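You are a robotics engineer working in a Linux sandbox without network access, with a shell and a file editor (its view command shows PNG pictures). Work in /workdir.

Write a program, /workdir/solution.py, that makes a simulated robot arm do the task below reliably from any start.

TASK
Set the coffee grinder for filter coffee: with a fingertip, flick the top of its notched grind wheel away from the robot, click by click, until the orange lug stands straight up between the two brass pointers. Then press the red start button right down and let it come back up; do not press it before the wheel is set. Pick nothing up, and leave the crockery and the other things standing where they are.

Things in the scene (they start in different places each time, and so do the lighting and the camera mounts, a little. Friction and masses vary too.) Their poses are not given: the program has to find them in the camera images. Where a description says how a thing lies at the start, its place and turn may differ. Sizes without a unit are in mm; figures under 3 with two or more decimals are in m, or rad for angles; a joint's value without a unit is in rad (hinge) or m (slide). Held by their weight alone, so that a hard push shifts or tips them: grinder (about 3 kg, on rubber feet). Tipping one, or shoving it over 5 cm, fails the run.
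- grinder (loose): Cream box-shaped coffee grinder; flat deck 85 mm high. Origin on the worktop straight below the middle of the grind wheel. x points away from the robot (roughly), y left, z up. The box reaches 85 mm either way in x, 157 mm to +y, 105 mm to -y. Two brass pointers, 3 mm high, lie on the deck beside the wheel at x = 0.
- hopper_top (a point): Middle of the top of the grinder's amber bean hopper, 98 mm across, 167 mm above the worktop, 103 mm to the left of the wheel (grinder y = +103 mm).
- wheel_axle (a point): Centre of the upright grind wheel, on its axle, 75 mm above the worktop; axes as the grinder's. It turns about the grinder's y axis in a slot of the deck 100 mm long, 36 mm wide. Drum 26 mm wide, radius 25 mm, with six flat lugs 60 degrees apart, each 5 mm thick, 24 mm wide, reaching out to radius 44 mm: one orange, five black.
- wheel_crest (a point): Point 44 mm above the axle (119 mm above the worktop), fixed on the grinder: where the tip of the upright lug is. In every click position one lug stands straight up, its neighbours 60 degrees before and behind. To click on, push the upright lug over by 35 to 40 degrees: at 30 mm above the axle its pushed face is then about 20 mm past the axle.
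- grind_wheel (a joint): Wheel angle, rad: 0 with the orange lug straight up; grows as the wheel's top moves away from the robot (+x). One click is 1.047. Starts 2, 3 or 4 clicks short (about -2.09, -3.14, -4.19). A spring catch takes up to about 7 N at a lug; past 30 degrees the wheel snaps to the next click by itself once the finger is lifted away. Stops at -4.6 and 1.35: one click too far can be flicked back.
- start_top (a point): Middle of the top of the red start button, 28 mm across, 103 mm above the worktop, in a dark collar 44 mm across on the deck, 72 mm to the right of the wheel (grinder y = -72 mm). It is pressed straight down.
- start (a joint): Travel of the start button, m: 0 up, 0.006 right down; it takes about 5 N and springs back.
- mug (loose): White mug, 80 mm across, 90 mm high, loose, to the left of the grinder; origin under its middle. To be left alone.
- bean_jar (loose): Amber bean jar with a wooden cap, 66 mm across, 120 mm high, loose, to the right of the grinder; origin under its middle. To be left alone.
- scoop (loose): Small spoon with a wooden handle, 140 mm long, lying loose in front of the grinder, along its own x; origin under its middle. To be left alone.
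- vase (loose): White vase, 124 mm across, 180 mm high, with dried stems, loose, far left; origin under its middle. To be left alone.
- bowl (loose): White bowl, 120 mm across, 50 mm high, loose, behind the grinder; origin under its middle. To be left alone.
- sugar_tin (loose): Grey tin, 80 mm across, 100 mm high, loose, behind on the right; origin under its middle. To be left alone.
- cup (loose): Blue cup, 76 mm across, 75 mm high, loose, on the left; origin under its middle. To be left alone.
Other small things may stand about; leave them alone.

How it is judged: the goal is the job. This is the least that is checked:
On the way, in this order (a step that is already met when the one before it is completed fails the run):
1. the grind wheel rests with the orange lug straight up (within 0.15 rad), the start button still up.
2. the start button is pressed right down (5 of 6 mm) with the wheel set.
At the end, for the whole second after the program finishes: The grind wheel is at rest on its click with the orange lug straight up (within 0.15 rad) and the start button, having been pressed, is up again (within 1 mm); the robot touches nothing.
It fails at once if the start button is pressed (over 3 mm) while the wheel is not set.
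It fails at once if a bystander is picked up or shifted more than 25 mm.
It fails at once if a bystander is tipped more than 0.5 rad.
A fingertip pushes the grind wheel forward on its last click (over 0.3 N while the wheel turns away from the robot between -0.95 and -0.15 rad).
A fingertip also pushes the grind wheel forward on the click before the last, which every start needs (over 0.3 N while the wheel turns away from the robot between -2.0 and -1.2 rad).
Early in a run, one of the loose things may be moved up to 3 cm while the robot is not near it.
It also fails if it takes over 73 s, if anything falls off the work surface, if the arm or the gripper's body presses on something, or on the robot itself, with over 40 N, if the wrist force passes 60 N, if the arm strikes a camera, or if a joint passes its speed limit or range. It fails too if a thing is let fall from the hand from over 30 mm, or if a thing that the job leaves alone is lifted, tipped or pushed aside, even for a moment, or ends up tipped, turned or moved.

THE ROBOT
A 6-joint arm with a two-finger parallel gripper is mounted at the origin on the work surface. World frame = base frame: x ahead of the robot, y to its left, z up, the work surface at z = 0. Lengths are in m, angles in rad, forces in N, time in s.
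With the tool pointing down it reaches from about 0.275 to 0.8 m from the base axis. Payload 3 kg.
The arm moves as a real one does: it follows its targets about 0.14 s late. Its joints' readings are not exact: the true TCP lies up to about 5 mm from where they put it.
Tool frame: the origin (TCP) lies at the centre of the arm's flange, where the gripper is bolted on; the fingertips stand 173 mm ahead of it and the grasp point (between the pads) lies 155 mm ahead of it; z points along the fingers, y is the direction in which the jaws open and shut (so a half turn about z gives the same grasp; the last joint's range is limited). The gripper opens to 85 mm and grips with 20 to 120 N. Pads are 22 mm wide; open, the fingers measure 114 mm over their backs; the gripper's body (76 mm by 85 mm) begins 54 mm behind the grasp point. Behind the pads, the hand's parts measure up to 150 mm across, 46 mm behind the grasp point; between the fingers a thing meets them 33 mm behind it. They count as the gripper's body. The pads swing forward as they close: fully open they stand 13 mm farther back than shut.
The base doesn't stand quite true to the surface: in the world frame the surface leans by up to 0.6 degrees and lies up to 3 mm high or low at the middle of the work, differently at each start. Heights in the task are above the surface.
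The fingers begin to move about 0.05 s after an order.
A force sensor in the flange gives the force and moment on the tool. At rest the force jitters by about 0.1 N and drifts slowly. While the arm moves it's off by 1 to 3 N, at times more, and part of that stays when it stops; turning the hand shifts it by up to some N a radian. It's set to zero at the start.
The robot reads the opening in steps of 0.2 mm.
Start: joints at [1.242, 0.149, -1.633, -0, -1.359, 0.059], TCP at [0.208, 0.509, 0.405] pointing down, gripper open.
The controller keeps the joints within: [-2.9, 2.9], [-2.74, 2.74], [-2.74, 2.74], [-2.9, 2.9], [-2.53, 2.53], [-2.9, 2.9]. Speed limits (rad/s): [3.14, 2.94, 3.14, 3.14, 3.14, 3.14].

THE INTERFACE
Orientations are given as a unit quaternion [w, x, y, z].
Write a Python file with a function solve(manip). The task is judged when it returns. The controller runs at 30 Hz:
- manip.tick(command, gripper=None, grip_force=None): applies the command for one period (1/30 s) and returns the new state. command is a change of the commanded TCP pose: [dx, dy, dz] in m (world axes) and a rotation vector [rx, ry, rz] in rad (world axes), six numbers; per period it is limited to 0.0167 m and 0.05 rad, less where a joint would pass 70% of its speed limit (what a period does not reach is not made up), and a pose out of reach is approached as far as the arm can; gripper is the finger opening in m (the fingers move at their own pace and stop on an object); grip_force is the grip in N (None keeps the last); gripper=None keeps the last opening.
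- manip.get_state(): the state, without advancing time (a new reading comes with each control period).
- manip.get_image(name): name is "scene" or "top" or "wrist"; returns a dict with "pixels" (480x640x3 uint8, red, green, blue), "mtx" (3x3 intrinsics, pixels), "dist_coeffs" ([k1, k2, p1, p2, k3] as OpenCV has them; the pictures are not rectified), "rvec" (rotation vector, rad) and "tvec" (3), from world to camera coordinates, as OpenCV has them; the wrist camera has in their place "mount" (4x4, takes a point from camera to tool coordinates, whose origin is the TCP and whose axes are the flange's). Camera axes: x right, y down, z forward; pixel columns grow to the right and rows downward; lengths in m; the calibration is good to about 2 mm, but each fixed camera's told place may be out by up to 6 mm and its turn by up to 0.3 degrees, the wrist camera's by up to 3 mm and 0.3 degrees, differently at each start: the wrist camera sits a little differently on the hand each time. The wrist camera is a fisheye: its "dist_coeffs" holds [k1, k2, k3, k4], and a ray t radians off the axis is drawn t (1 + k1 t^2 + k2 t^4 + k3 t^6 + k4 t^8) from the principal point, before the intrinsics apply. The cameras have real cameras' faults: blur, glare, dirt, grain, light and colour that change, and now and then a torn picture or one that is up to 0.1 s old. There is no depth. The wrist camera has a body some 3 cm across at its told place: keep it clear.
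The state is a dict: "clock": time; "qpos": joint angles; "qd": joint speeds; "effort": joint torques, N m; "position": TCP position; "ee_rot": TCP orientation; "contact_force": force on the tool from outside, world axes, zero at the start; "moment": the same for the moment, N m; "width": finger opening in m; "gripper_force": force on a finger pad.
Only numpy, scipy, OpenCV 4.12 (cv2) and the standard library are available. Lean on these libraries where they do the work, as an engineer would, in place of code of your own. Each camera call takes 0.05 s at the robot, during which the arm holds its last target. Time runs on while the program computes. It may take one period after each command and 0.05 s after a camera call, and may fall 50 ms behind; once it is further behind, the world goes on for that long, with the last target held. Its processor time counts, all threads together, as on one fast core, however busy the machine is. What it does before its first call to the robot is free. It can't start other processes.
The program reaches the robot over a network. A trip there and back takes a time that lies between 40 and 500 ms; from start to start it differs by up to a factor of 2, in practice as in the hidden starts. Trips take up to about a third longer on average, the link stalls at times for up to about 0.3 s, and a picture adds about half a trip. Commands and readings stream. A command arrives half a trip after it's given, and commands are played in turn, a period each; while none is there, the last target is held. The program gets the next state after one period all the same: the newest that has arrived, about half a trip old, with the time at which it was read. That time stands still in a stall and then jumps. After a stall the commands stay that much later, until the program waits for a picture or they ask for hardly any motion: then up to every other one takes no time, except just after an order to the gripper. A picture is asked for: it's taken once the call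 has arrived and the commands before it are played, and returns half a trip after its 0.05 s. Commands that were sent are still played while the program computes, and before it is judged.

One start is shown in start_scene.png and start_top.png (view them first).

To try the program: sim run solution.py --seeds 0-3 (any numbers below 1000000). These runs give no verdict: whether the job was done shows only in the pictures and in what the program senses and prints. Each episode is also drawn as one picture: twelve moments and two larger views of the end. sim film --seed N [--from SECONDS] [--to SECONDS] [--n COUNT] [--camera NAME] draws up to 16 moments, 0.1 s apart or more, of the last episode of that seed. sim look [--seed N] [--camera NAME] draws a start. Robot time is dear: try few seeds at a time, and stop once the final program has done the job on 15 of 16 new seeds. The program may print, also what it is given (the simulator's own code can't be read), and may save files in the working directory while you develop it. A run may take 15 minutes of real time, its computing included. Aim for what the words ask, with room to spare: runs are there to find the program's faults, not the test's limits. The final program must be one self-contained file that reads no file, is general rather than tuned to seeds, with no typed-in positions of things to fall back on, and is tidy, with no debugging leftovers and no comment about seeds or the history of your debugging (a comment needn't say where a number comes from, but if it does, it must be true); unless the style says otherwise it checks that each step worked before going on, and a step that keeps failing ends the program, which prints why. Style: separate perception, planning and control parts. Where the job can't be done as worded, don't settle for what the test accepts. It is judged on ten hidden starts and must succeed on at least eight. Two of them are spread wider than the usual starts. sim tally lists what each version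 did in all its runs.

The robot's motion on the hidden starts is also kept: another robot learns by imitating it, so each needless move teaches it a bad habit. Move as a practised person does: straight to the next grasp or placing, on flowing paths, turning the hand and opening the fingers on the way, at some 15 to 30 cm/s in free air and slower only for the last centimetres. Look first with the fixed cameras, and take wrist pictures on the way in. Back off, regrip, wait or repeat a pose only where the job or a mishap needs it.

View /workdir/start_scene.png

View /workdir/start_top.png

```bash
cd /workdir; ls -la; sim --help; sim run --help; sim look --help; sim film --help; nproc; python -V
```

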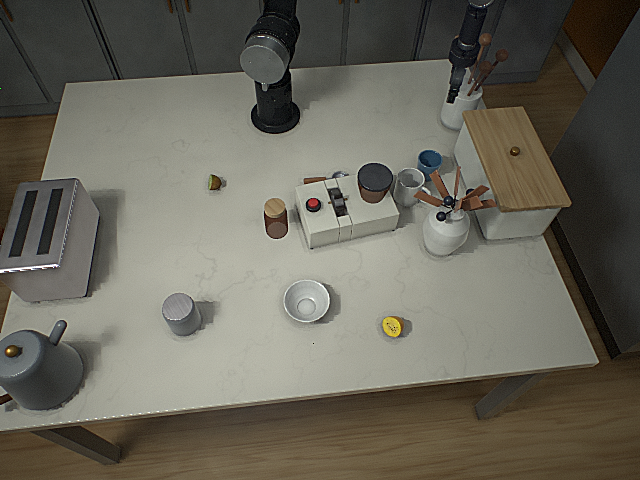

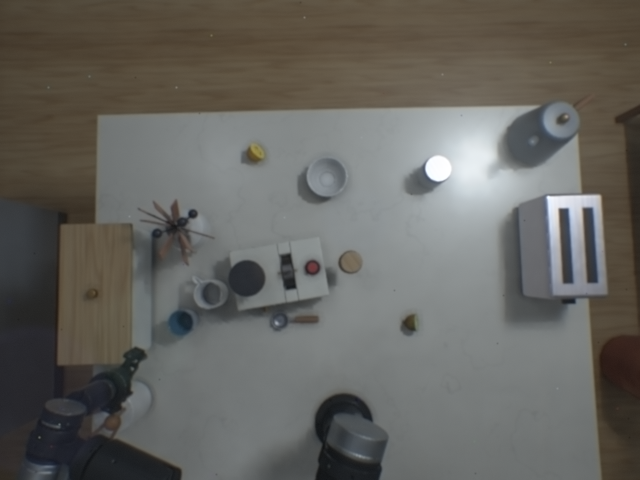

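```text
total 760
drwxr-xr-x  3 agent agent   4096 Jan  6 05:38 .
drwxr-xr-x 23 root  root    4096 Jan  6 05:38 ..
drwxr-xr-x  2 agent agent   4096 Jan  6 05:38 pics
-rw-r--r--  1 agent agent 498168 Jan  1  1970 start_scene.png
-rw-r--r--  1 agent agent 265972 Jan  1  1970 start_top.png
usage: sim [-h] {run,look,film,tally} ...

positional arguments:
  {run,look,film,tally}

options:
  -h, --help            show this help message and exit
usage: sim run [-h] [--seeds SEEDS] [--film] program

positional arguments:
  program

options:
  -h, --help     show this help message and exit
  --seeds SEEDS
  --film
usage: sim look [-h] [--seed SEED] [--camera CAMERA]

options:
  -h, --help       show this help message and exit
  --seed SEED
  --camera CAMERA
usage: sim film [-h] [--seed SEED] [--from START] [--to STOP] [--n N]
                [--camera CAMERA]

options:
  -h, --help       show this help message and exit
  --seed SEED
  --from START
  --to STOP
  --n N
  --camera CAMERA
4
Python 3.13.15
```

```bash
cd /workdir; mkdir -p dev data; cat > dev/grab.py <<'E'
import pickle,time,numpy as np
def solve(m):
    s=m.get_state(); print(s)
    d={'state':s}
    for n in ('scene','top','wrist'):
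        d[n]=m.get_image(n); print(n,{k:v for k,v in d[n].items() if k!='pixels'}, m.get_state()['clock'])
    pickle.dump(d,open('data/start_%d.pkl'%(time.time()*10),'wb'))
E
sim run dev/grab.py --seeds 0; ls -la data pics; sim look --seed 1; sim look --seed 1 --camera wrist; sim tally
```

```text
seed 0: ran (2.51 s)
  peaks (forces smoothed over 0.04 s; joint_speed as a share of its limit): {'wrist_N': 0.02, 'joint_speed': 0.0}
  printed:
    {'clock': 0.0, 'qpos': array([ 1.24189904e+00,  1.49609081e-01, -1.63353969e+00,  7.92482101e-05,
           -1.35950018e+00,  5.88952079e-02]), 'qd': array([ 0.0004863 , -0.00056109, -0.00237686, -0.000765  , -0.00100877,
           -0.00020871]), 'effort': array([-2.43057925e-02, -2.54764197e+01,  2.53213584e+01, -6.85652674e-01,
            5.19834392e-04,  2.14040298e-03]), 'position': array([0.20793686, 0.50911051, 0.40415045]), 'ee_rot': array([ 2.88965531e-04,  8.30108664e-01,  5.57601404e-01, -4.43779798e-04]), 'contact_force': array([0., 0., 0.]), 'moment': array([-2.81595357e-05, -3.96213664e-04,  2.39673766e-04]), 'gripper_force': 0.0, 'width': 0.08533}
    scene {'mtx': array([[489.59,   0.  , 316.41],
           [  0.  , 489.59, 217.19],
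           [  0.  ,   0.  ,   1.  ]]), 'dist_coeffs': array([0., 0., 0., 0., 0.]), 'rvec': array([ 1.9584709 ,  1.80703168, -0.52123958]), 'tvec': array([-0.11491893, -0.37491194,  1.71289418])} 0.2667
    top {'mtx': array([[439.77333333,   0.        , 319.5       ],
           [  0.        , 439.77333333, 239.5       ],
           [  0.        ,   0.        ,   1.        ]]), 'dist_coeffs': array([-0.05,  0.06,  0.  ,  0.  ,  0.  ]), 'rvec': array([ 2.16716901, -2.18349967,  0.09105953]), 'tvec': array([0.05746609, 0.55185816, 1.2659384 ])} 0.7
    wrist {'mtx': array([[298.56 ,   0.   , 316.316],
           [  0.   , 298.7  , 240.844],
           [  0.   ,   0.   ,   1.   ]]), 'dist_coeffs': array([-0.0221 , -0.00037, -0.00071, -0.00026]), 'mount': array([[-4.94844602e-04, -9.57048523e-01, -2.89927369e-01,
             7.40304788e-02],
           [ 9.99999788e-01, -3.50991248e-04, -5.48167777e-04,
            -6.41171572e-05],
           [ 4.22861193e-04, -2.89927579e-01,  9.57048494e-01,
             3.05221184e-02],
           [ 0.00000000e+00,  0.00000000e+00,  0.00000000e+00,
             1.00000000e+00]])} 1.0667
1 run
data:
total 2712
drwxr-xr-x 2 agent agent    4096 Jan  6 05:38 .
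drwxr-xr-x 5 agent agent    4096 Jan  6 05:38 ..
-rw-r--r-- 1 agent agent 2766688 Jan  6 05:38 start_17992139295.pkl

pics:
total 8
drwxr-xr-x 2 agent agent 4096 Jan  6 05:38 .
drwxr-xr-x 5 agent agent 4096 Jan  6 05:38 ..
picture: /workdir/pics/look_1.png
picture: /workdir/pics/look_2.png
version 1, dev/grab.py: 1 runs, on seeds 0; peak wrist force 0 N, highest fall 0 mm, largest shift of a thing to be left alone 0 mm
The program as it stands hasn't run.
```

View /workdir/pics/look_1.png

View /workdir/pics/look_2.png

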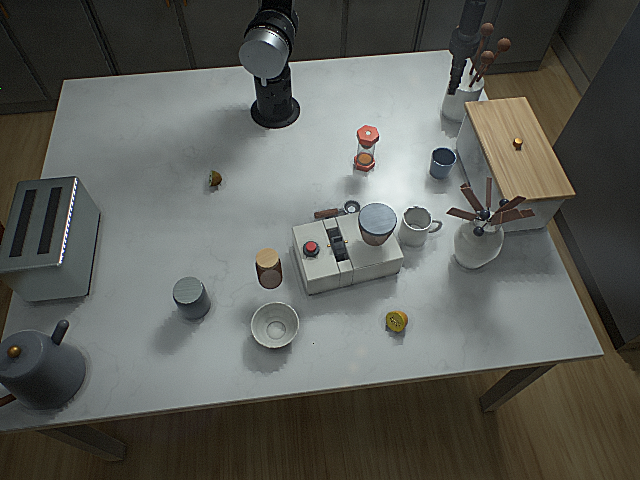

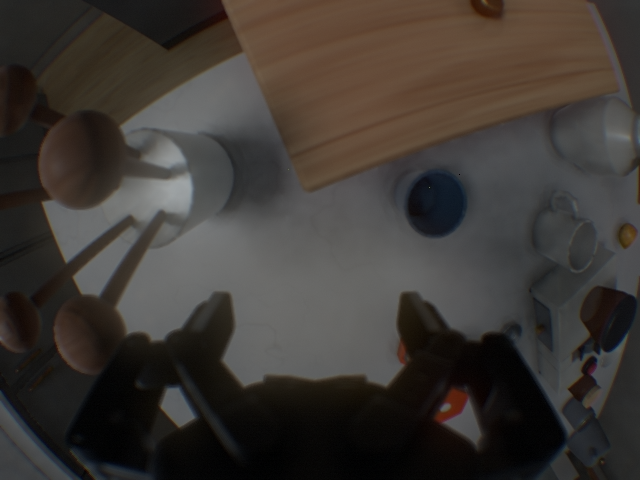

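```bash
cd /workdir; mkdir -p looks; for s in $(seq 0 23); do for c in top scene; do p=$(sim look --seed $s --camera $c | awk '{print $2}'); mv $p looks/${c}_$s.png; done; done
python - <<'E'
import cv2,numpy as np
for c,(y0,y1,x0,x1) in dict(top=(150,390,150,470),scene=(110,350,180,500)).items():
    ims=[cv2.imread(f'looks/{c}_{s}.png')[y0:y1,x0:x1] for s in range(24)]
    cv2.imwrite(f'pics/m_{c}.png',np.vstack([np.hstack(ims[i*6:i*6+6]) for i in range(4)]))
E
```

View /workdir/pics/m_top.png

View /workdir/pics/m_scene.png

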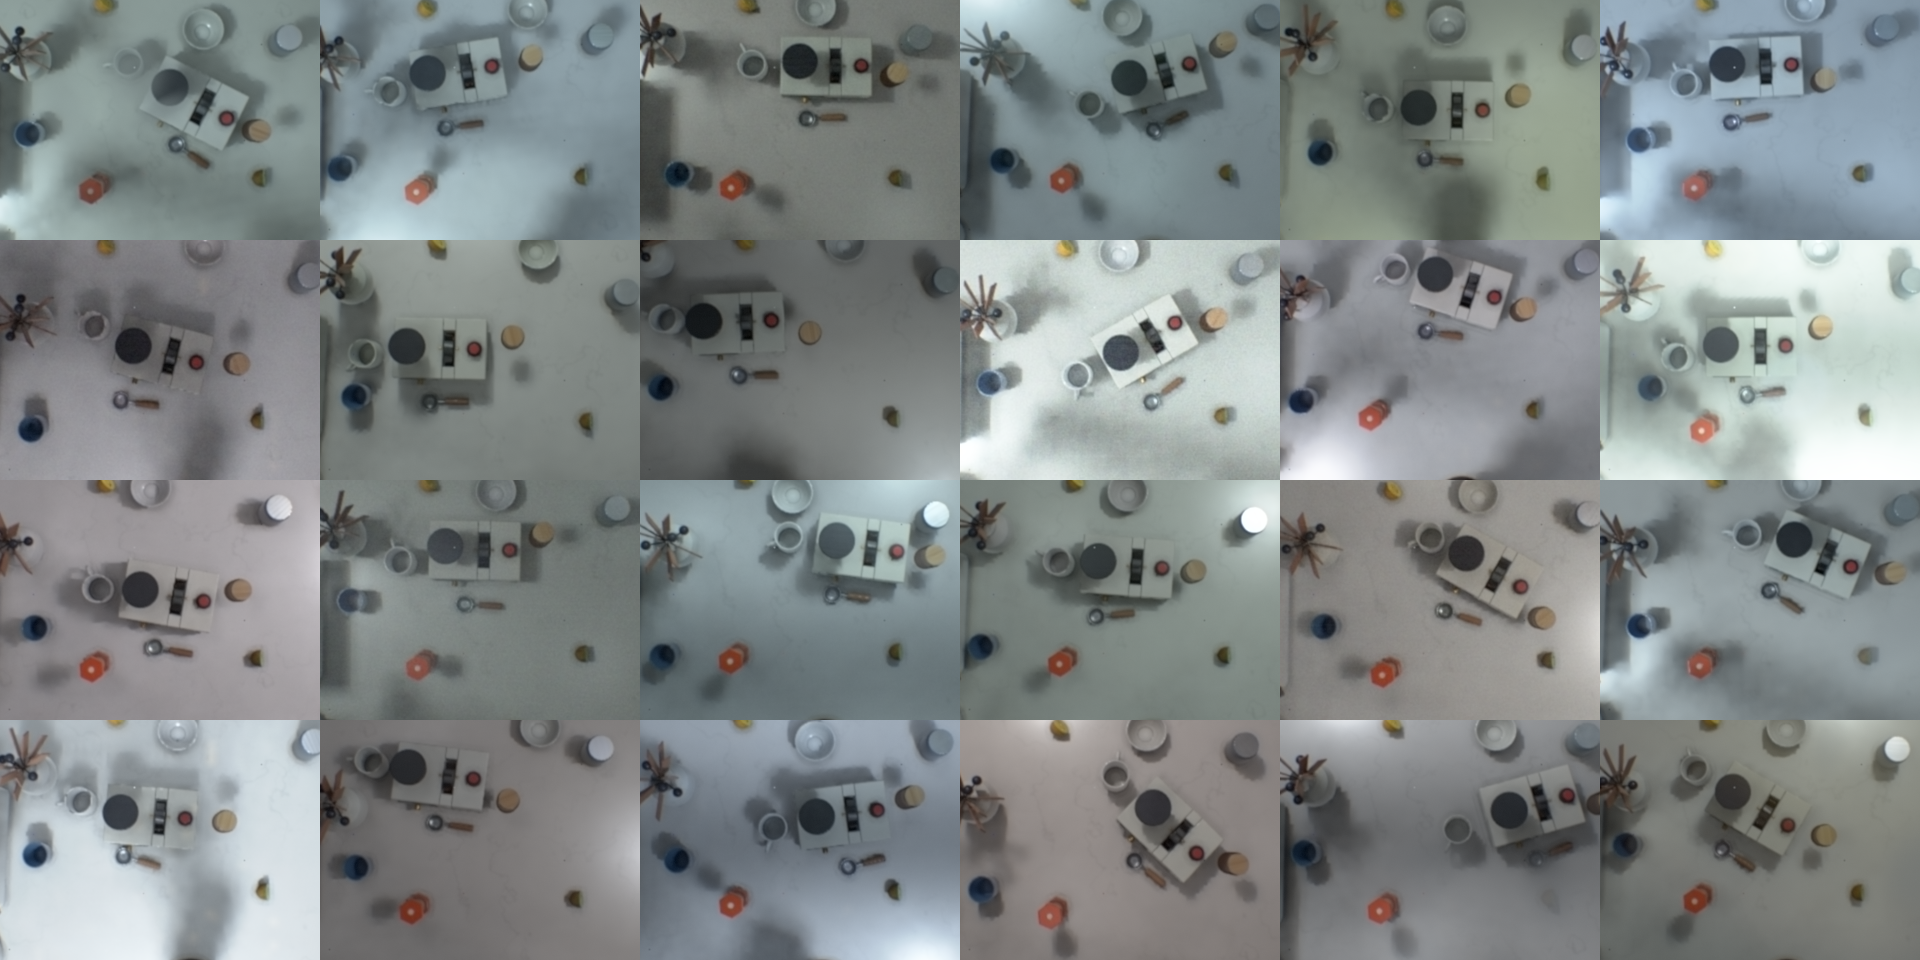

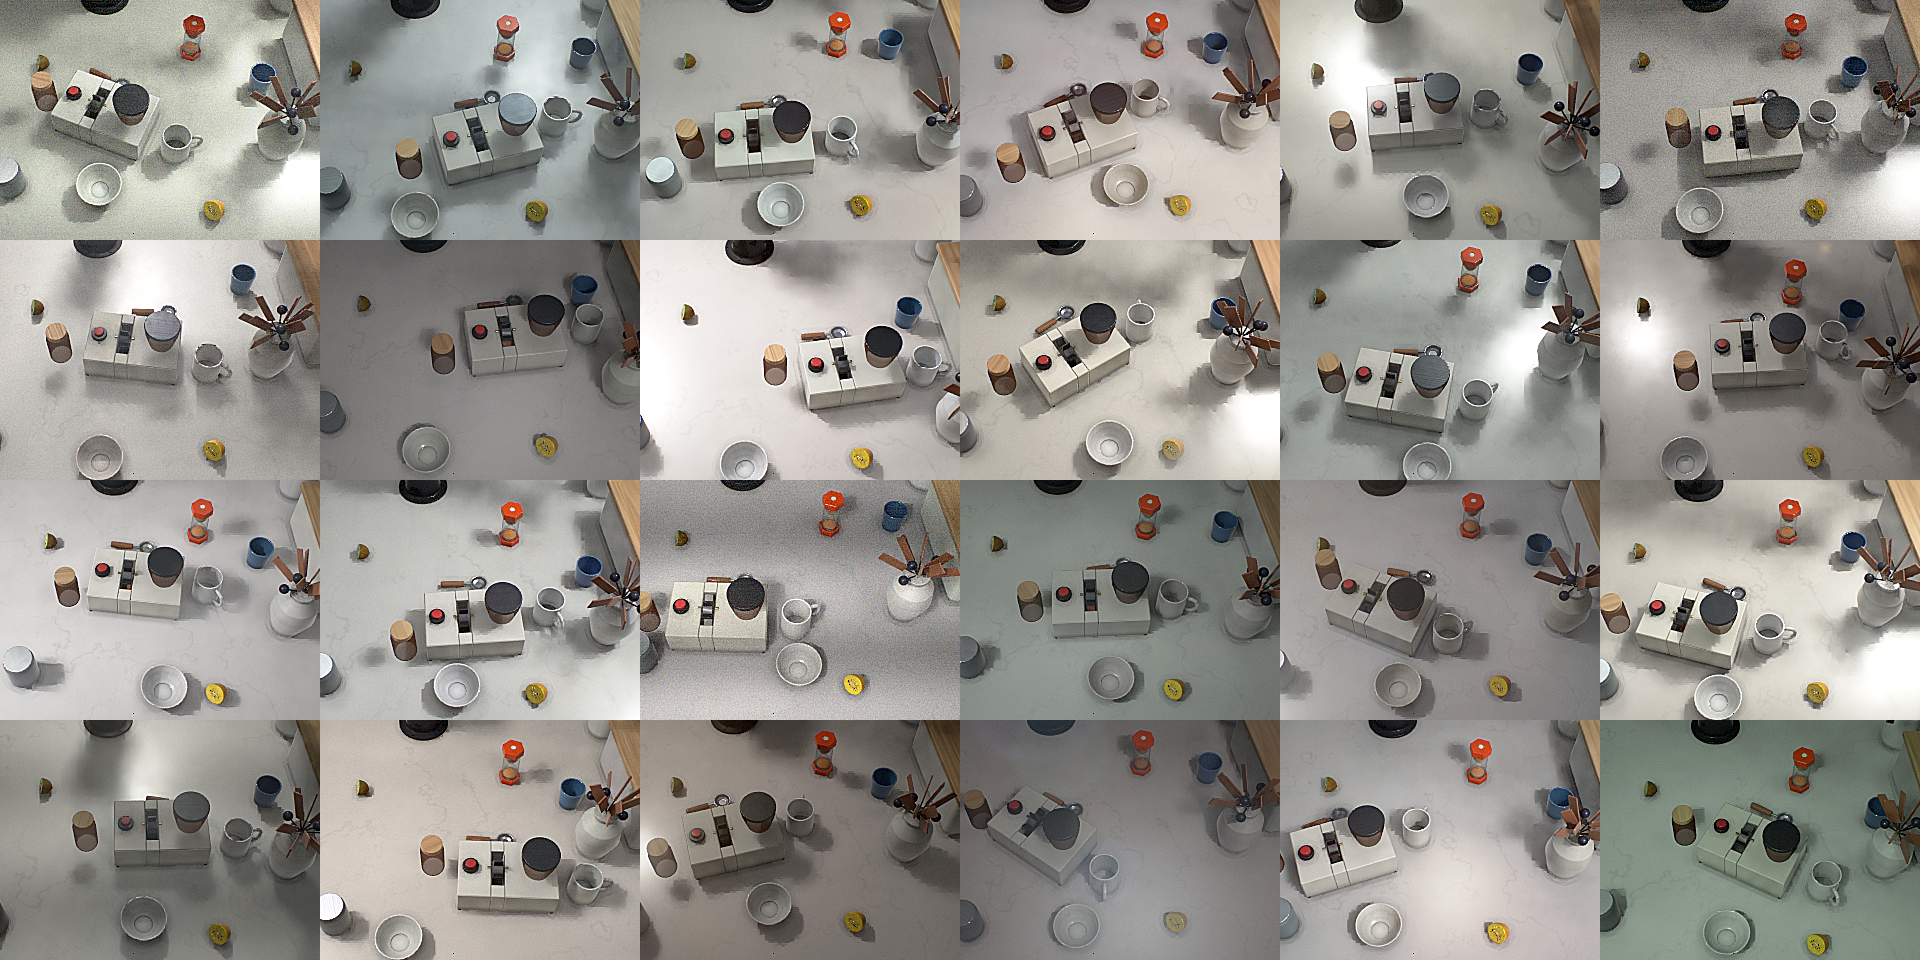

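```bash
cd /workdir; for s in $(seq 24 59); do for c in top scene; do p=$(sim look --seed $s --camera $c | awk '{print $2}'); mv $p looks/${c}_$s.png; done; done
python - <<'E'
import cv2,numpy as np,pickle,glob
d=pickle.load(open(glob.glob('data/start_*')[0],'rb'))
ims=[]
for c,(y,x) in dict(top=(255,355),scene=(225,285)).items():
    im=d[c]['pixels'][y-60:y+60,x-75:x+75,::-1]; ims.append(cv2.resize(im,None,fx=6,fy=6,interpolation=cv2.INTER_CUBIC))
    R=cv2.Rodrigues(d[c]['rvec'])[0]; print(c,-R.T@d[c]['tvec'])
cv2.imwrite('pics/z.png',np.hstack(ims))
E
```

View /workdir/pics/z.png

```text
top [0.44019281 0.04947455 1.30928697]
scene [ 1.24816169 -0.00243997  1.23687438]
```

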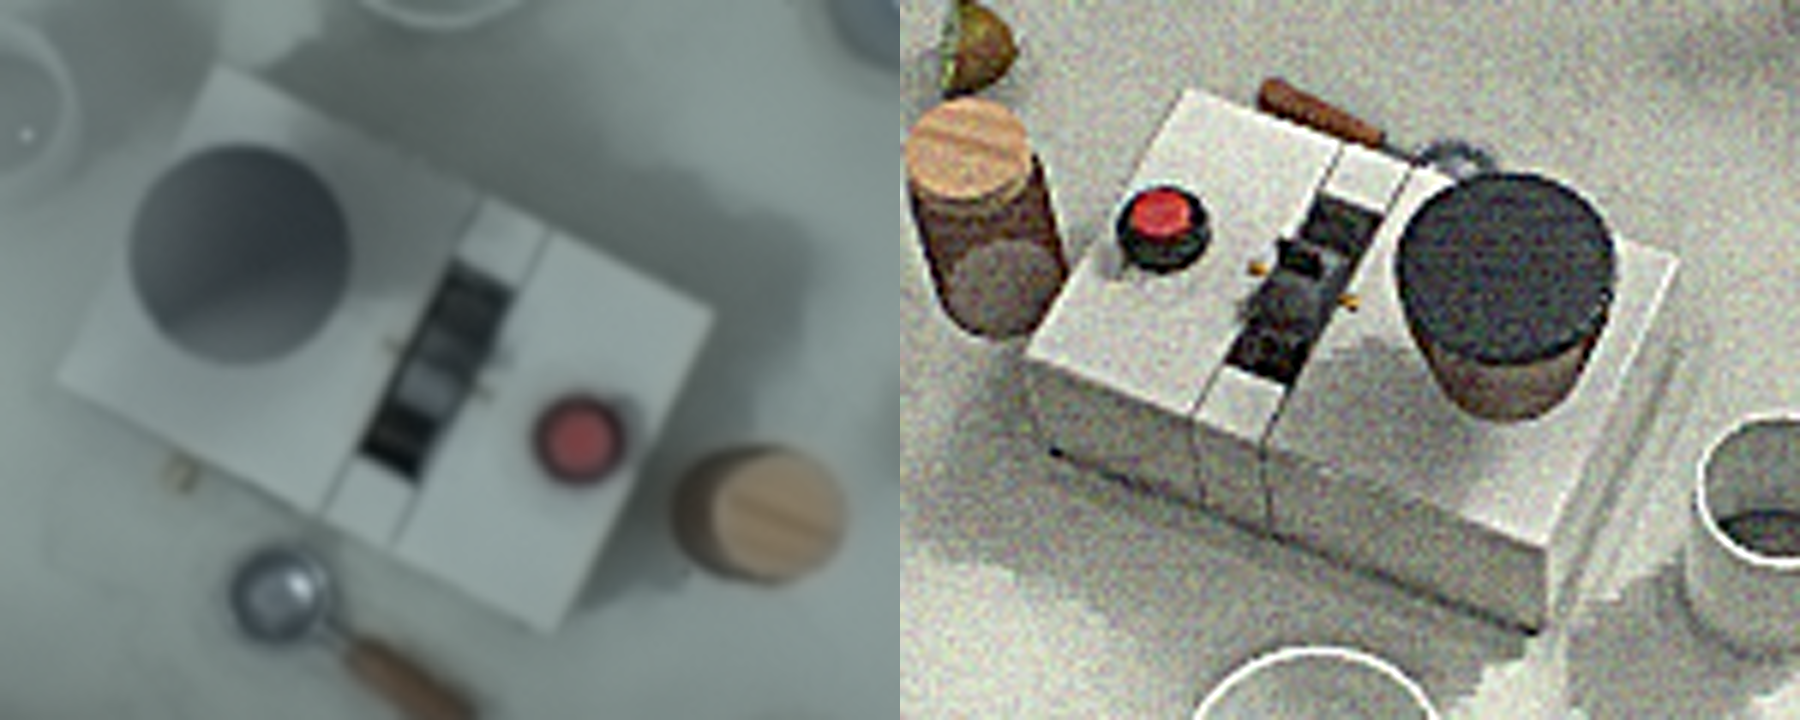

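```bash
cd /workdir; cat > dev/p0.py <<'E'
"""Set a coffee grinder's grind wheel to its orange lug, then press its start button.

The file has four parts: perception (pictures to poses), planning (poses to
fingertip paths), control (paths to commands) and the task that ties them together.
"""
from dataclasses import dataclass

import cv2
import numpy as np
from scipy.interpolate import BSpline
from scipy.ndimage import gaussian_filter1d, map_coordinates, maximum_filter
from scipy.optimize import least_squares, minimize
from scipy.spatial.transform import Rotation

cv2.setNumThreads(1)

# The grinder, in its own frame (m, rad).
DECK_Z = 0.085
SLOT_X, SLOT_Y = 0.050, 0.018
AXLE_Z = 0.075
DRUM_RADIUS = 0.025
LUG_REACH, LUG_HALF_WIDTH, LUG_HALF_THICKNESS = 0.044, 0.012, 0.0025
CLICK = np.pi / 3
BUTTON = np.array([0.0, -0.072, 0.103])
BUTTON_RADIUS, COLLAR_RADIUS, BUTTON_TRAVEL = 0.014, 0.022, 0.006
HOPPER = np.array([0.0, 0.103, 0.167])
HOPPER_RADIUS = 0.049

# The robot.
PERIOD = 1 / 30
TIP = np.array([0.0, 0.0, 0.173])  # end of the shut fingers, tool frame


class StepFailed(Exception):
    """A step of the job could not be done; the message says why."""


@dataclass
class Pose:
    """A rigid frame: `rot` and `origin` take its points to the parent frame."""
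    rot: Rotation
    origin: np.ndarray

    def apply(self, points):
        return self.rot.apply(points) + self.origin

    def inverse(self):
        return Pose(self.rot.inv(), -self.rot.inv().apply(self.origin))

    def __mul__(self, other):
        return Pose(self.rot * other.rot, self.apply(other.origin))


def level_pose(x, y, yaw, z=0.0):
    return Pose(Rotation.from_rotvec([0, 0, yaw]), np.array([x, y, z]))


def tool_pose(state):
    w, x, y, z = state["ee_rot"]
    return Pose(Rotation.from_quat([x, y, z, w]), np.array(state["position"]))


# ---------------------------------------------------------------- perception

class View:
    """One picture and the camera that took it; `tool` is given for the wrist camera."""

    def __init__(self, image, tool=None):
        self.rgb = image["pixels"].astype(np.float32)
        self.mtx = np.asarray(image["mtx"], float)
        self.dist = np.asarray(image["dist_coeffs"], float)
        self.fisheye = "mount" in image
        if self.fisheye:
            mount = np.asarray(image["mount"], float)
            self.camera = tool * Pose(Rotation.from_matrix(mount[:3, :3]), mount[:3, 3])
        else:
            self.camera = Pose(Rotation.from_rotvec(np.ravel(image["rvec"])), np.ravel(image["tvec"])).inverse()
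        self.to_camera = self.camera.inverse()
        red, green, blue = cv2.split(cv2.GaussianBlur(self.rgb, (0, 0), 0.7))
        self.grey = (red + green + blue) / 3
        self.redness = (red - (green + blue) / 2) / (red + 20)

    def project(self, points):
        """Pixels (column, row) of world points, for an array of any shape."""
        local = self.to_camera.apply(np.reshape(points, (-1, 3)))[:, None]
        project = cv2.fisheye.projectPoints if self.fisheye else cv2.projectPoints
        pixels = project(local, np.zeros(3), np.zeros(3), self.mtx, self.dist)[0]
        return pixels.reshape(np.shape(points)[:-1] + (2,))

    def point_at_height(self, pixel, z):
        """Where a fixed camera's ray through `pixel` reaches height z."""
        x, y = cv2.undistortPoints(np.array([[pixel]], float), self.mtx, self.dist).ravel()
        ray = self.camera.rot.apply([x, y, 1.0])
        return self.camera.origin + ray * (z - self.camera.origin[2]) / ray[2]


def sample(channel, pixels):
    return map_coordinates(channel, [pixels[..., 1], pixels[..., 0]], order=1, mode="nearest")


def ring(centre, radius, count):
    angles = np.linspace(0, 2 * np.pi, count, endpoint=False)
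    return centre + radius * np.column_stack([np.cos(angles), np.sin(angles), np.zeros(count)])


def grid(xs, ys, zs):
    return np.stack(np.meshgrid(xs, ys, zs, indexing="ij"), -1).reshape(-1, 3)


def grinder_pattern():
    """Points on the grinder's top with their expected brightness and redness."""
    collar = BUTTON - [0, 0, 0.008]
    along = np.linspace(-0.044, 0.044, 9)
    parts = [
        (grid(along, [-0.012, 0, 0.012], [DECK_Z]), 0.0, 0),
        (grid(along, [-0.028, 0.028], [DECK_Z]), 1.0, 0),
        (grid([-0.072, -0.058, 0.058, 0.072], [-0.010, 0, 0.010], [DECK_Z]), 1.0, 0),
        (grid([-0.070, -0.040, 0.040, 0.070], [-0.090, -0.070, -0.050], [DECK_Z]), 1.0, 0),
        (np.vstack([ring(BUTTON, 0.004, 4), ring(BUTTON, 0.010, 8)]), 0.4, 1),
        (ring(collar, 0.019, 10), 0.1, 0),
        (np.vstack([ring(HOPPER, 0.020, 4), ring(HOPPER, 0.040, 10)]), 0.2, 0),
    ]
    points = np.vstack([p for p, _, _ in parts])
    grey = np.concatenate([np.full(len(p), g) for p, g, _ in parts])
    red = np.concatenate([np.full(len(p), float(r)) for p, _, r in parts])
    return points, grey, red


PATTERN, PATTERN_GREY, PATTERN_RED = grinder_pattern()


def correlation(values, pattern):
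    values = values - values.mean(-1, keepdims=True)
    pattern = pattern - pattern.mean()
    return values @ pattern / (np.linalg.norm(values, axis=-1) * np.linalg.norm(pattern) + 1e-9)


def pattern_score(view, poses):
    """How well each grinder pose explains the picture, from -1 to 1."""
    pixels = view.project(np.array([pose.apply(PATTERN) for pose in poses]))
    return (0.7 * correlation(sample(view.grey, pixels), PATTERN_GREY)
            + 0.3 * correlation(sample(view.redness, pixels), PATTERN_RED))


def red_spots(view, count=6):
    """World positions of the small red spots in a fixed picture that could be the button."""
    spots = cv2.GaussianBlur(view.redness, (0, 0), 2.0) - cv2.GaussianBlur(view.redness, (0, 0), 6.0)
    rows, columns = np.nonzero((spots == maximum_filter(spots, 11)) & (spots > 0.02))
    found = []
    for i in np.argsort(-spots[rows, columns]):
        point = view.point_at_height((columns[i], rows[i]), BUTTON[2])
        if point[0] > 0 and 0.25 < np.hypot(*point[:2]) < 0.85:
            found.append(point)
        if len(found) == count:
            break
    return found


def polish_pose(view, pose, step=0.004):
    """The level pose near `pose` that matches the picture best, and its score."""
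    start = np.array([*pose.origin[:2], pose.rot.as_rotvec()[2]])
    simplex = start + np.vstack([np.zeros(3), np.diag([step, step, 0.06])])
    fit = minimize(lambda p: -pattern_score(view, [level_pose(*p)])[0], start, method="Nelder-Mead",
                   options=dict(initial_simplex=simplex, maxfev=50))
    return level_pose(*fit.x), -fit.fun


def find_grinder(view):
    """The grinder's rough pose in a fixed picture, and its score."""
    turns = Rotation.from_rotvec(np.outer(np.arange(-1.4, 1.41, 0.1), [0, 0, 1]))
    poses = [Pose(turn, spot - turn.apply(BUTTON)) for spot in red_spots(view) for turn in turns]
    if not poses:
        return None, -1.0
    return polish_pose(view, poses[np.argmax(pattern_score(view, poses))])
E
cat > dev/t0.py <<'E'
import sys,pickle,glob,time; sys.path.insert(0,'dev')
from p0 import *
d=pickle.load(open(sorted(glob.glob('data/start_*'))[0],'rb'))
out=[]
for s in range(60):
    r=[]
    for c in ('top','scene'):
        im=dict(d[c]); im['pixels']=cv2.imread(f'looks/{c}_{s}.png')[...,::-1]
        t=time.process_time();v=View(im);p,sc=find_grinder(v)
        r.append('%s %.3f %.3f %5.2f sc %.2f t %.2f'%(c,*p.origin[:2],p.rot.as_rotvec()[2],sc,time.process_time()-t))
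        if c=='scene':
            g=grid(np.linspace(-.07,.07,200),np.linspace(-.035,.035,100),[.085]).reshape(200,100,3)
            px=v.project(p.apply(g.reshape(-1,3))).reshape(200,100,2).astype(np.float32)
            o=cv2.remap(v.rgb,px,None,cv2.INTER_LINEAR); o=np.clip(o*200/np.percentile(o,70),0,255).astype(np.uint8)[...,::-1].copy()
            cv2.putText(o,str(s),(2,14),0,.5,(255,0,0)); out.append(o)
    print(s,*r)
cv2.imwrite('pics/z.png',np.vstack([np.hstack(out[i*15:i*15+15]) for i in range(4)]))
E
python dev/t0.py
```

View /workdir/pics/z.png

```text
0 top 0.501 -0.039 -0.50 sc 0.94 t 0.03 scene 0.480 -0.038 -0.47 sc 0.95 t 0.02
1 top 0.599 0.117  0.18 sc 0.94 t 0.02 scene 0.597 0.117  0.15 sc 0.88 t 0.02
2 top 0.613 -0.019 -0.02 sc 0.91 t 0.02 scene 0.588 -0.000  0.04 sc 0.93 t 0.02
3 top 0.597 -0.044  0.28 sc 0.93 t 0.02 scene 0.559 -0.001  0.33 sc 0.91 t 0.02
4 top 0.489 0.035  0.01 sc 0.93 t 0.02 scene 0.500 0.037  0.04 sc 0.90 t 0.02
5 top 0.612 0.065  0.06 sc 0.92 t 0.02 scene 0.583 0.073  0.03 sc 0.93 t 0.02
6 top 0.473 0.051 -0.23 sc 0.94 t 0.02 scene 0.476 0.039 -0.26 sc 0.90 t 0.02
7 top 0.497 0.168 -0.06 sc 0.94 t 0.02 scene 0.463 0.214 -0.02 sc 0.92 t 0.02
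8 top 0.569 0.232  0.08 sc 0.93 t 0.02 scene 0.573 0.246  0.02 sc 0.94 t 0.02
9 top 0.529 -0.009  0.52 sc 0.91 t 0.02 scene 0.517 -0.012  0.43 sc 0.93 t 0.02
10 top 0.658 -0.003 -0.30 sc 0.94 t 0.02 scene 0.603 -0.009 -0.28 sc 0.95 t 0.02
11 top 0.501 0.081  0.03 sc 0.96 t 0.02 scene 0.507 0.103 -0.06 sc 0.95 t 0.02
12 top 0.472 0.033 -0.20 sc 0.94 t 0.02 scene 0.461 0.048 -0.25 sc 0.93 t 0.02
13 top 0.602 0.070 -0.02 sc 0.92 t 0.02 scene 0.603 0.082 -0.07 sc 0.93 t 0.02
14 top 0.606 -0.118 -0.15 sc 0.95 t 0.02 scene 0.560 -0.122 -0.15 sc 0.90 t 0.02
15 top 0.555 0.036 -0.07 sc 0.96 t 0.02 scene 0.526 0.051 -0.03 sc 0.94 t 0.02
16 top 0.534 -0.080 -0.53 sc 0.94 t 0.02 scene 0.524 -0.052 -0.47 sc 0.94 t 0.02
17 top 0.580 -0.104 -0.39 sc 0.92 t 0.02 scene 0.587 -0.083 -0.42 sc 0.94 t 0.02
18 top 0.526 0.082 -0.06 sc 0.93 t 0.02 scene 0.500 0.111 -0.09 sc 0.94 t 0.02
19 top 0.641 0.169 -0.11 sc 0.94 t 0.02 scene 0.646 0.169 -0.19 sc 0.95 t 0.02
20 top 0.534 -0.062  0.15 sc 0.94 t 0.02 scene 0.511 -0.079  0.15 sc 0.89 t 0.02
21 top 0.475 -0.077 -0.77 sc 0.92 t 0.02 scene 0.473 -0.104 -0.74 sc 0.87 t 0.02
22 top 0.563 -0.204  0.28 sc 0.93 t 0.02 scene 0.555 -0.162  0.18 sc 0.96 t 0.02
23 top 0.540 0.065 -0.54 sc 0.93 t 0.02 scene 0.542 0.088 -0.61 sc 0.94 t 0.02
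24 top 0.570 -0.131 -0.37 sc 0.90 t 0.02 scene 0.556 -0.108 -0.33 sc 0.93 t 0.02
25 top 0.627 -0.231 -0.13 sc 0.94 t 0.02 scene 0.590 -0.226 -0.23 sc 0.92 t 0.02
26 top 0.504 -0.133 -0.26 sc 0.94 t 0.02 scene 0.504 -0.107 -0.28 sc 0.89 t 0.02
27 top 0.576 -0.177  0.01 sc 0.93 t 0.02 scene 0.568 -0.147 -0.08 sc 0.93 t 0.02
28 top 0.588 -0.012 -0.18 sc 0.94 t 0.02 scene 0.618 -0.004 -0.21 sc 0.94 t 0.02
29 top 0.541 -0.083  0.10 sc 0.92 t 0.02 scene 0.542 -0.034  0.01 sc 0.91 t 0.02
30 top 0.433 0.077  0.65 sc 0.95 t 0.02 scene 0.451 0.081  0.63 sc 0.95 t 0.02
31 top 0.557 -0.160 -0.23 sc 0.93 t 0.02 scene 0.584 -0.165 -0.13 sc 0.90 t 0.02
32 top 0.613 0.078  0.24 sc 0.91 t 0.02 scene 0.559 0.092  0.30 sc 0.91 t 0.02
33 top 0.583 0.055 -0.35 sc 0.95 t 0.02 scene 0.553 0.083 -0.41 sc 0.87 t 0.02
34 top 0.469 0.042  0.05 sc 0.95 t 0.02 scene 0.438 0.038  0.05 sc 0.93 t 0.02
35 top 0.587 -0.103  0.13 sc 0.94 t 0.02 scene 0.590 -0.098  0.02 sc 0.90 t 0.02
36 top 0.471 -0.092 -0.51 sc 0.95 t 0.02 scene 0.492 -0.117 -0.55 sc 0.90 t 0.02
37 top 0.422 0.100  0.32 sc 0.89 t 0.02 scene 0.447 0.124  0.25 sc 0.90 t 0.02
38 top 0.653 -0.079 -0.03 sc 0.94 t 0.02 scene 0.645 -0.042 -0.04 sc 0.91 t 0.02
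39 top 0.628 0.053 -0.05 sc 0.94 t 0.02 scene 0.641 0.047 -0.08 sc 0.96 t 0.02
40 top 0.455 0.052 -0.25 sc 0.92 t 0.02 scene 0.445 0.085 -0.33 sc 0.92 t 0.02
41 top 0.540 0.006  0.43 sc 0.94 t 0.02 scene 0.526 0.016  0.35 sc 0.95 t 0.02
42 top 0.608 -0.014  0.34 sc 0.94 t 0.02 scene 0.565 -0.013  0.31 sc 0.95 t 0.02
43 top 0.432 -0.102 -0.11 sc 0.93 t 0.02 scene 0.443 -0.098 -0.12 sc 0.94 t 0.02
44 top 0.604 -0.099  0.57 sc 0.93 t 0.02 scene 0.615 -0.091  0.51 sc 0.91 t 0.02
45 top 0.477 -0.095  0.40 sc 0.93 t 0.02 scene 0.463 -0.069  0.36 sc 0.93 t 0.02
46 top 0.576 -0.128 -0.14 sc 0.94 t 0.02 scene 0.526 -0.113 -0.23 sc 0.93 t 0.02
47 top 0.661 0.160  0.25 sc 0.95 t 0.02 scene 0.653 0.165  0.17 sc 0.92 t 0.02
48 top 0.547 0.022 -0.00 sc 0.91 t 0.02 scene 0.536 0.064 -0.08 sc 0.92 t 0.02
49 top 0.495 0.043  0.06 sc 0.93 t 0.02 scene 0.489 0.081 -0.07 sc 0.91 t 0.02
50 top 0.636 0.158  0.10 sc 0.95 t 0.02 scene 0.634 0.171 -0.05 sc 0.96 t 0.02
51 top 0.579 0.013  0.25 sc 0.90 t 0.02 scene 0.564 0.025  0.30 sc 0.86 t 0.02
52 top 0.482 0.136 -0.16 sc 0.93 t 0.02 scene 0.488 0.157 -0.25 sc 0.95 t 0.02
53 top 0.539 0.066  0.30 sc 0.95 t 0.02 scene 0.515 0.049  0.25 sc 0.95 t 0.02
54 top 0.466 -0.033  0.24 sc 0.95 t 0.02 scene 0.442 -0.047  0.22 sc 0.84 t 0.02
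55 top 0.638 0.174  0.09 sc 0.93 t 0.02 scene 0.645 0.203  0.01 sc 0.86 t 0.02
56 top 0.584 -0.100  0.14 sc 0.94 t 0.02 scene 0.561 -0.103  0.16 sc 0.93 t 0.02
57 top 0.549 -0.075 -0.44 sc 0.95 t 0.02 scene 0.535 -0.032 -0.52 sc 0.96 t 0.02
58 top 0.526 -0.006 -0.33 sc 0.94 t 0.02 scene 0.539 0.031 -0.36 sc 0.89 t 0.02
59 top 0.446 0.032 -0.38 sc 0.91 t 0.02 scene 0.422 0.011 -0.31 sc 0.90 t 0.02
```

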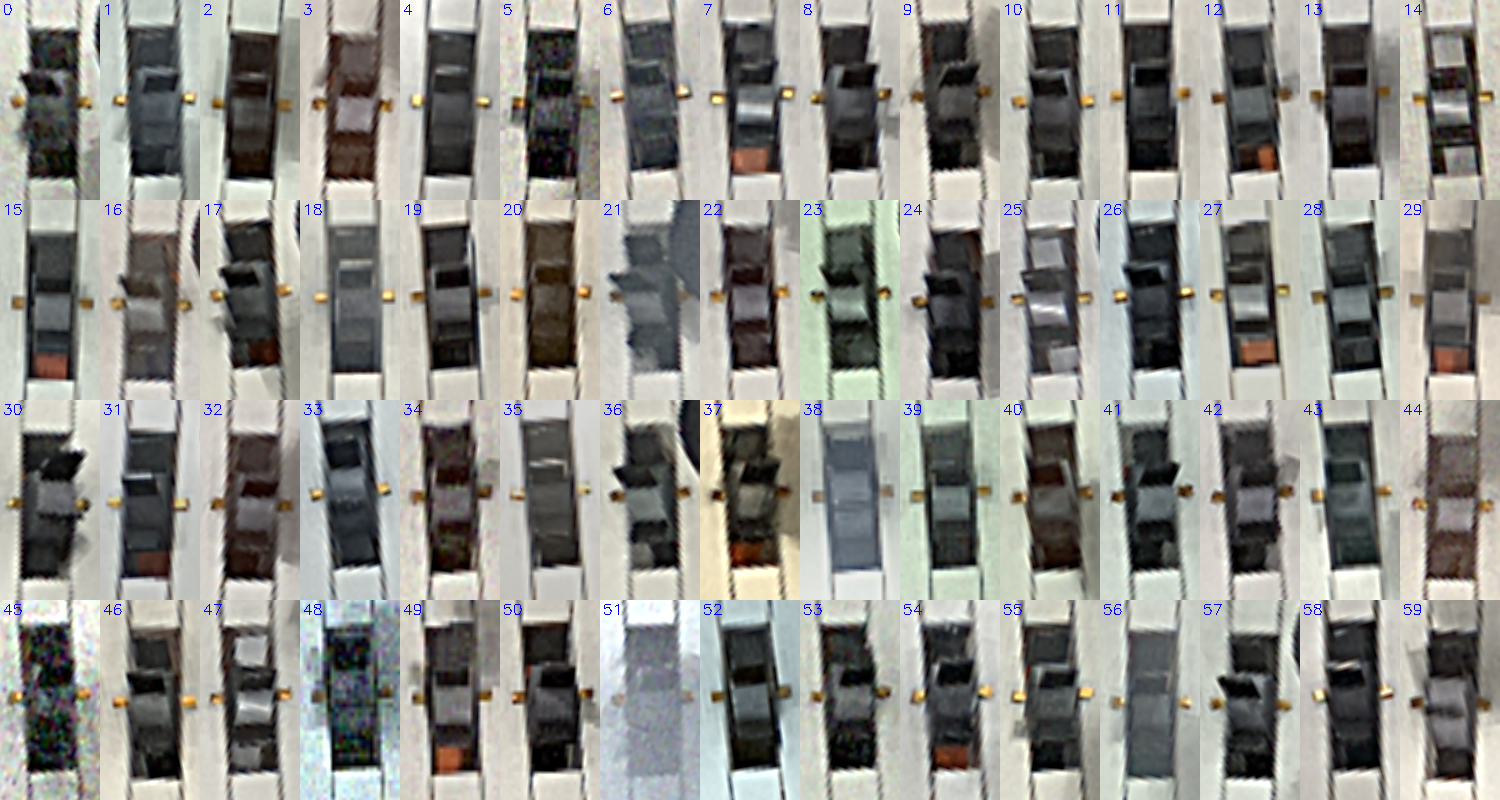

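```bash
cd /workdir; cat > dev/rec.py <<'E'
import pickle,os,glob
class Rec:
    def __init__(s,m): s.m=m; s.ticks=[]; s.images=[]
    def tick(s,c,gripper=None,grip_force=None):
        st=s.m.tick(c,gripper,grip_force); s.ticks.append((list(c),st)); return st
    def get_state(s): return s.m.get_state()
    def get_image(s,n):
        im=s.m.get_image(n); s.images.append((n,im,s.m.get_state(),len(s.ticks))); return im
    def save(s,tag,**k):
        n=len(glob.glob('data/%s_*'%tag)); f='data/%s_%03d.pkl'%(tag,n)
        pickle.dump(dict(ticks=s.ticks,images=s.images,**k),open(f,'wb')); print('saved',f)
E
cat dev/p0.py dev/rec.py > dev/e1.py; cat >> dev/e1.py <<'E'
DOWN=Rotation.from_matrix([[0,1,0],[1,0,0],[0,0,-1]])
def solve(m):
    m=Rec(m); cur=tool_pose(m.get_state())
    g,sc=find_grinder(View(m.get_image('top'))); g2,sc2=find_grinder(View(m.get_image('scene')))
    print(g.origin,g.rot.as_rotvec(),sc,g2.origin,g2.rot.as_rotvec(),sc2)
    def go(p,T,hold=8):
        nonlocal cur
        R=g.rot*DOWN; tgt=g.apply(p)-R.apply(TIP); n=int(T*30); dr=(R*cur.rot.inv()).as_rotvec(); dp=tgt-cur.origin
        u=np.linspace(0,1,n+1); s=np.diff(10*u**3-15*u**4+6*u**5)
        for k in s: m.tick(np.r_[dp*k,dr*k],0.0)
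        for k in range(hold): m.tick(np.zeros(6))
        cur=Pose(R,tgt)
    go([-.09,0,.22],2.8); m.get_image('wrist'); print(m.get_state()['position']-cur.origin)
    for p in ([-.08,0,.16],[-.05,0,.14],[-.02,0,.135],[0,-.072,.135]):
        go(p,.7); m.get_image('wrist'); print(m.get_state()['position']-cur.origin,m.get_state()['qpos'])
    m.save('e1')
E
sim run dev/e1.py --seeds 0-2
python - <<'E'
import cv2,numpy as np,pickle,glob
rows=[]
for f in sorted(glob.glob('data/e1_*')):
    d=pickle.load(open(f,'rb')); rows.append(np.hstack([i[1]['pixels'][:,80:560,::-1] for i in d['images'][3:]]))
cv2.imwrite('pics/z.png',np.vstack(rows))
E
```

View /workdir/pics/z.png

```text
seed 0: ran (11.03 s)
  peaks (forces smoothed over 0.04 s; joint_speed as a share of its limit): {'wrist_N': 0.99, 'joint_speed': 0.28}
  printed:
    [ 0.50064557 -0.03914232  0.        ] [ 0.          0.         -0.49760738] 0.9422584663585725 [ 0.47961713 -0.03744363  0.        ] [ 0.          0.         -0.45739182] 0.954927468885107
    [-7.81523693e-05  1.18084967e-04  5.72799597e-04]
    [0.00021093 0.00010927 0.00076476] [ 7.27628352e-02 -1.12879081e-01 -2.04528825e+00  1.57720044e-03
     -1.20817867e+00 -1.00064682e+00]
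    [-9.78965028e-05  7.09108736e-05  2.74653959e-04] [ 3.71411341e-02 -1.76159529e-02 -1.99889958e+00  1.57816171e-03
     -1.16034098e+00 -1.03631374e+00]
    [-4.69441521e-05  7.35407668e-05  3.53930271e-04] [ 5.44313859e-03  5.93818271e-02 -1.93125344e+00  1.57618221e-03
     -1.15081273e+00 -1.06804108e+00]
    [ 2.35117196e-04 -2.58588975e-05  6.84355652e-04] [-1.48388275e-01  4.24220359e-02 -1.94834370e+00  1.54831673e-04
     -1.15030103e+00 -1.22220575e+00]
    saved data/e1_001.pkl
seed 1: ran (12.4 s)
  peaks (forces smoothed over 0.04 s; joint_speed as a share of its limit): {'wrist_N': 0.96, 'joint_speed': 0.33}
  printed:
    [0.59707019 0.13231235 0.        ] [0.         0.         0.17303945] 0.938911687535128 [0.61120865 0.12443005 0.        ] [0.         0.         0.07474063] 0.8670340557208382
    [-2.37588649e-05  3.74977753e-05  6.06549833e-04]
    [1.12672156e-04 4.66464739e-06 4.53308926e-04] [ 2.85287968e-01  1.55694830e-01 -1.77279214e+00  1.63533604e-03
     -1.21310317e+00 -1.45866927e+00]
    [-5.96257386e-05  7.61530813e-05  2.98637268e-04] [ 2.79506332e-01  2.50452964e-01 -1.70560792e+00  1.63500120e-03
     -1.18587468e+00 -1.46471722e+00]
    [1.28039551e-05 6.11250782e-05 3.46418766e-04] [ 0.27404938  0.32962046 -1.61879689  0.00163533 -1.19306997 -1.47010822]
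    [ 2.99475086e-05 -2.32027887e-04  4.29818126e-04] [ 1.52809211e-01  3.81593686e-01 -1.55228507e+00  2.08129521e-04
     -1.20803925e+00 -1.59121966e+00]
    saved data/e1_002.pkl
seed 2: ran (11.02 s)
  peaks (forces smoothed over 0.04 s; joint_speed as a share of its limit): {'wrist_N': 0.98, 'joint_speed': 0.37}
  printed:
    [ 0.6173666  -0.01791065  0.        ] [0.         0.         0.02702463] 0.9091899171789652 [ 0.61745283 -0.01280131  0.        ] [ 0.          0.         -0.05982105] 0.9305379377959088
    [-9.49664237e-05  1.38112416e-04  6.34650040e-04]
    [ 7.36989920e-05 -3.45749885e-04  8.12028115e-04] [ 2.18257628e-02  1.70677253e-01 -1.75511396e+00  1.59405614e-03
     -1.21536569e+00 -1.57551174e+00]
    [-8.77264625e-05 -5.06624910e-04  3.10603548e-04] [ 2.18271439e-02  2.65564787e-01 -1.68736721e+00  1.59448422e-03
     -1.18910980e+00 -1.57550951e+00]
    [3.35066463e-06 3.59119098e-04 3.23218531e-04] [ 2.35338898e-02  3.44656461e-01 -1.59981895e+00  1.59581107e-03
     -1.19714462e+00 -1.57551320e+00]
    [-8.37987183e-05 -1.64201249e-04  2.77693147e-04] [-9.30185747e-02  4.14692816e-01 -1.50913132e+00  1.59547710e-03
     -1.21835274e+00 -1.69078021e+00]
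    saved data/e1_000.pkl
seed 0 drawn, picture: /workdir/pics/film_4_0.png
seed 1 drawn, picture: /workdir/pics/film_4_1.png
seed 2 drawn, picture: /workdir/pics/film_4_2.png
3 run
```

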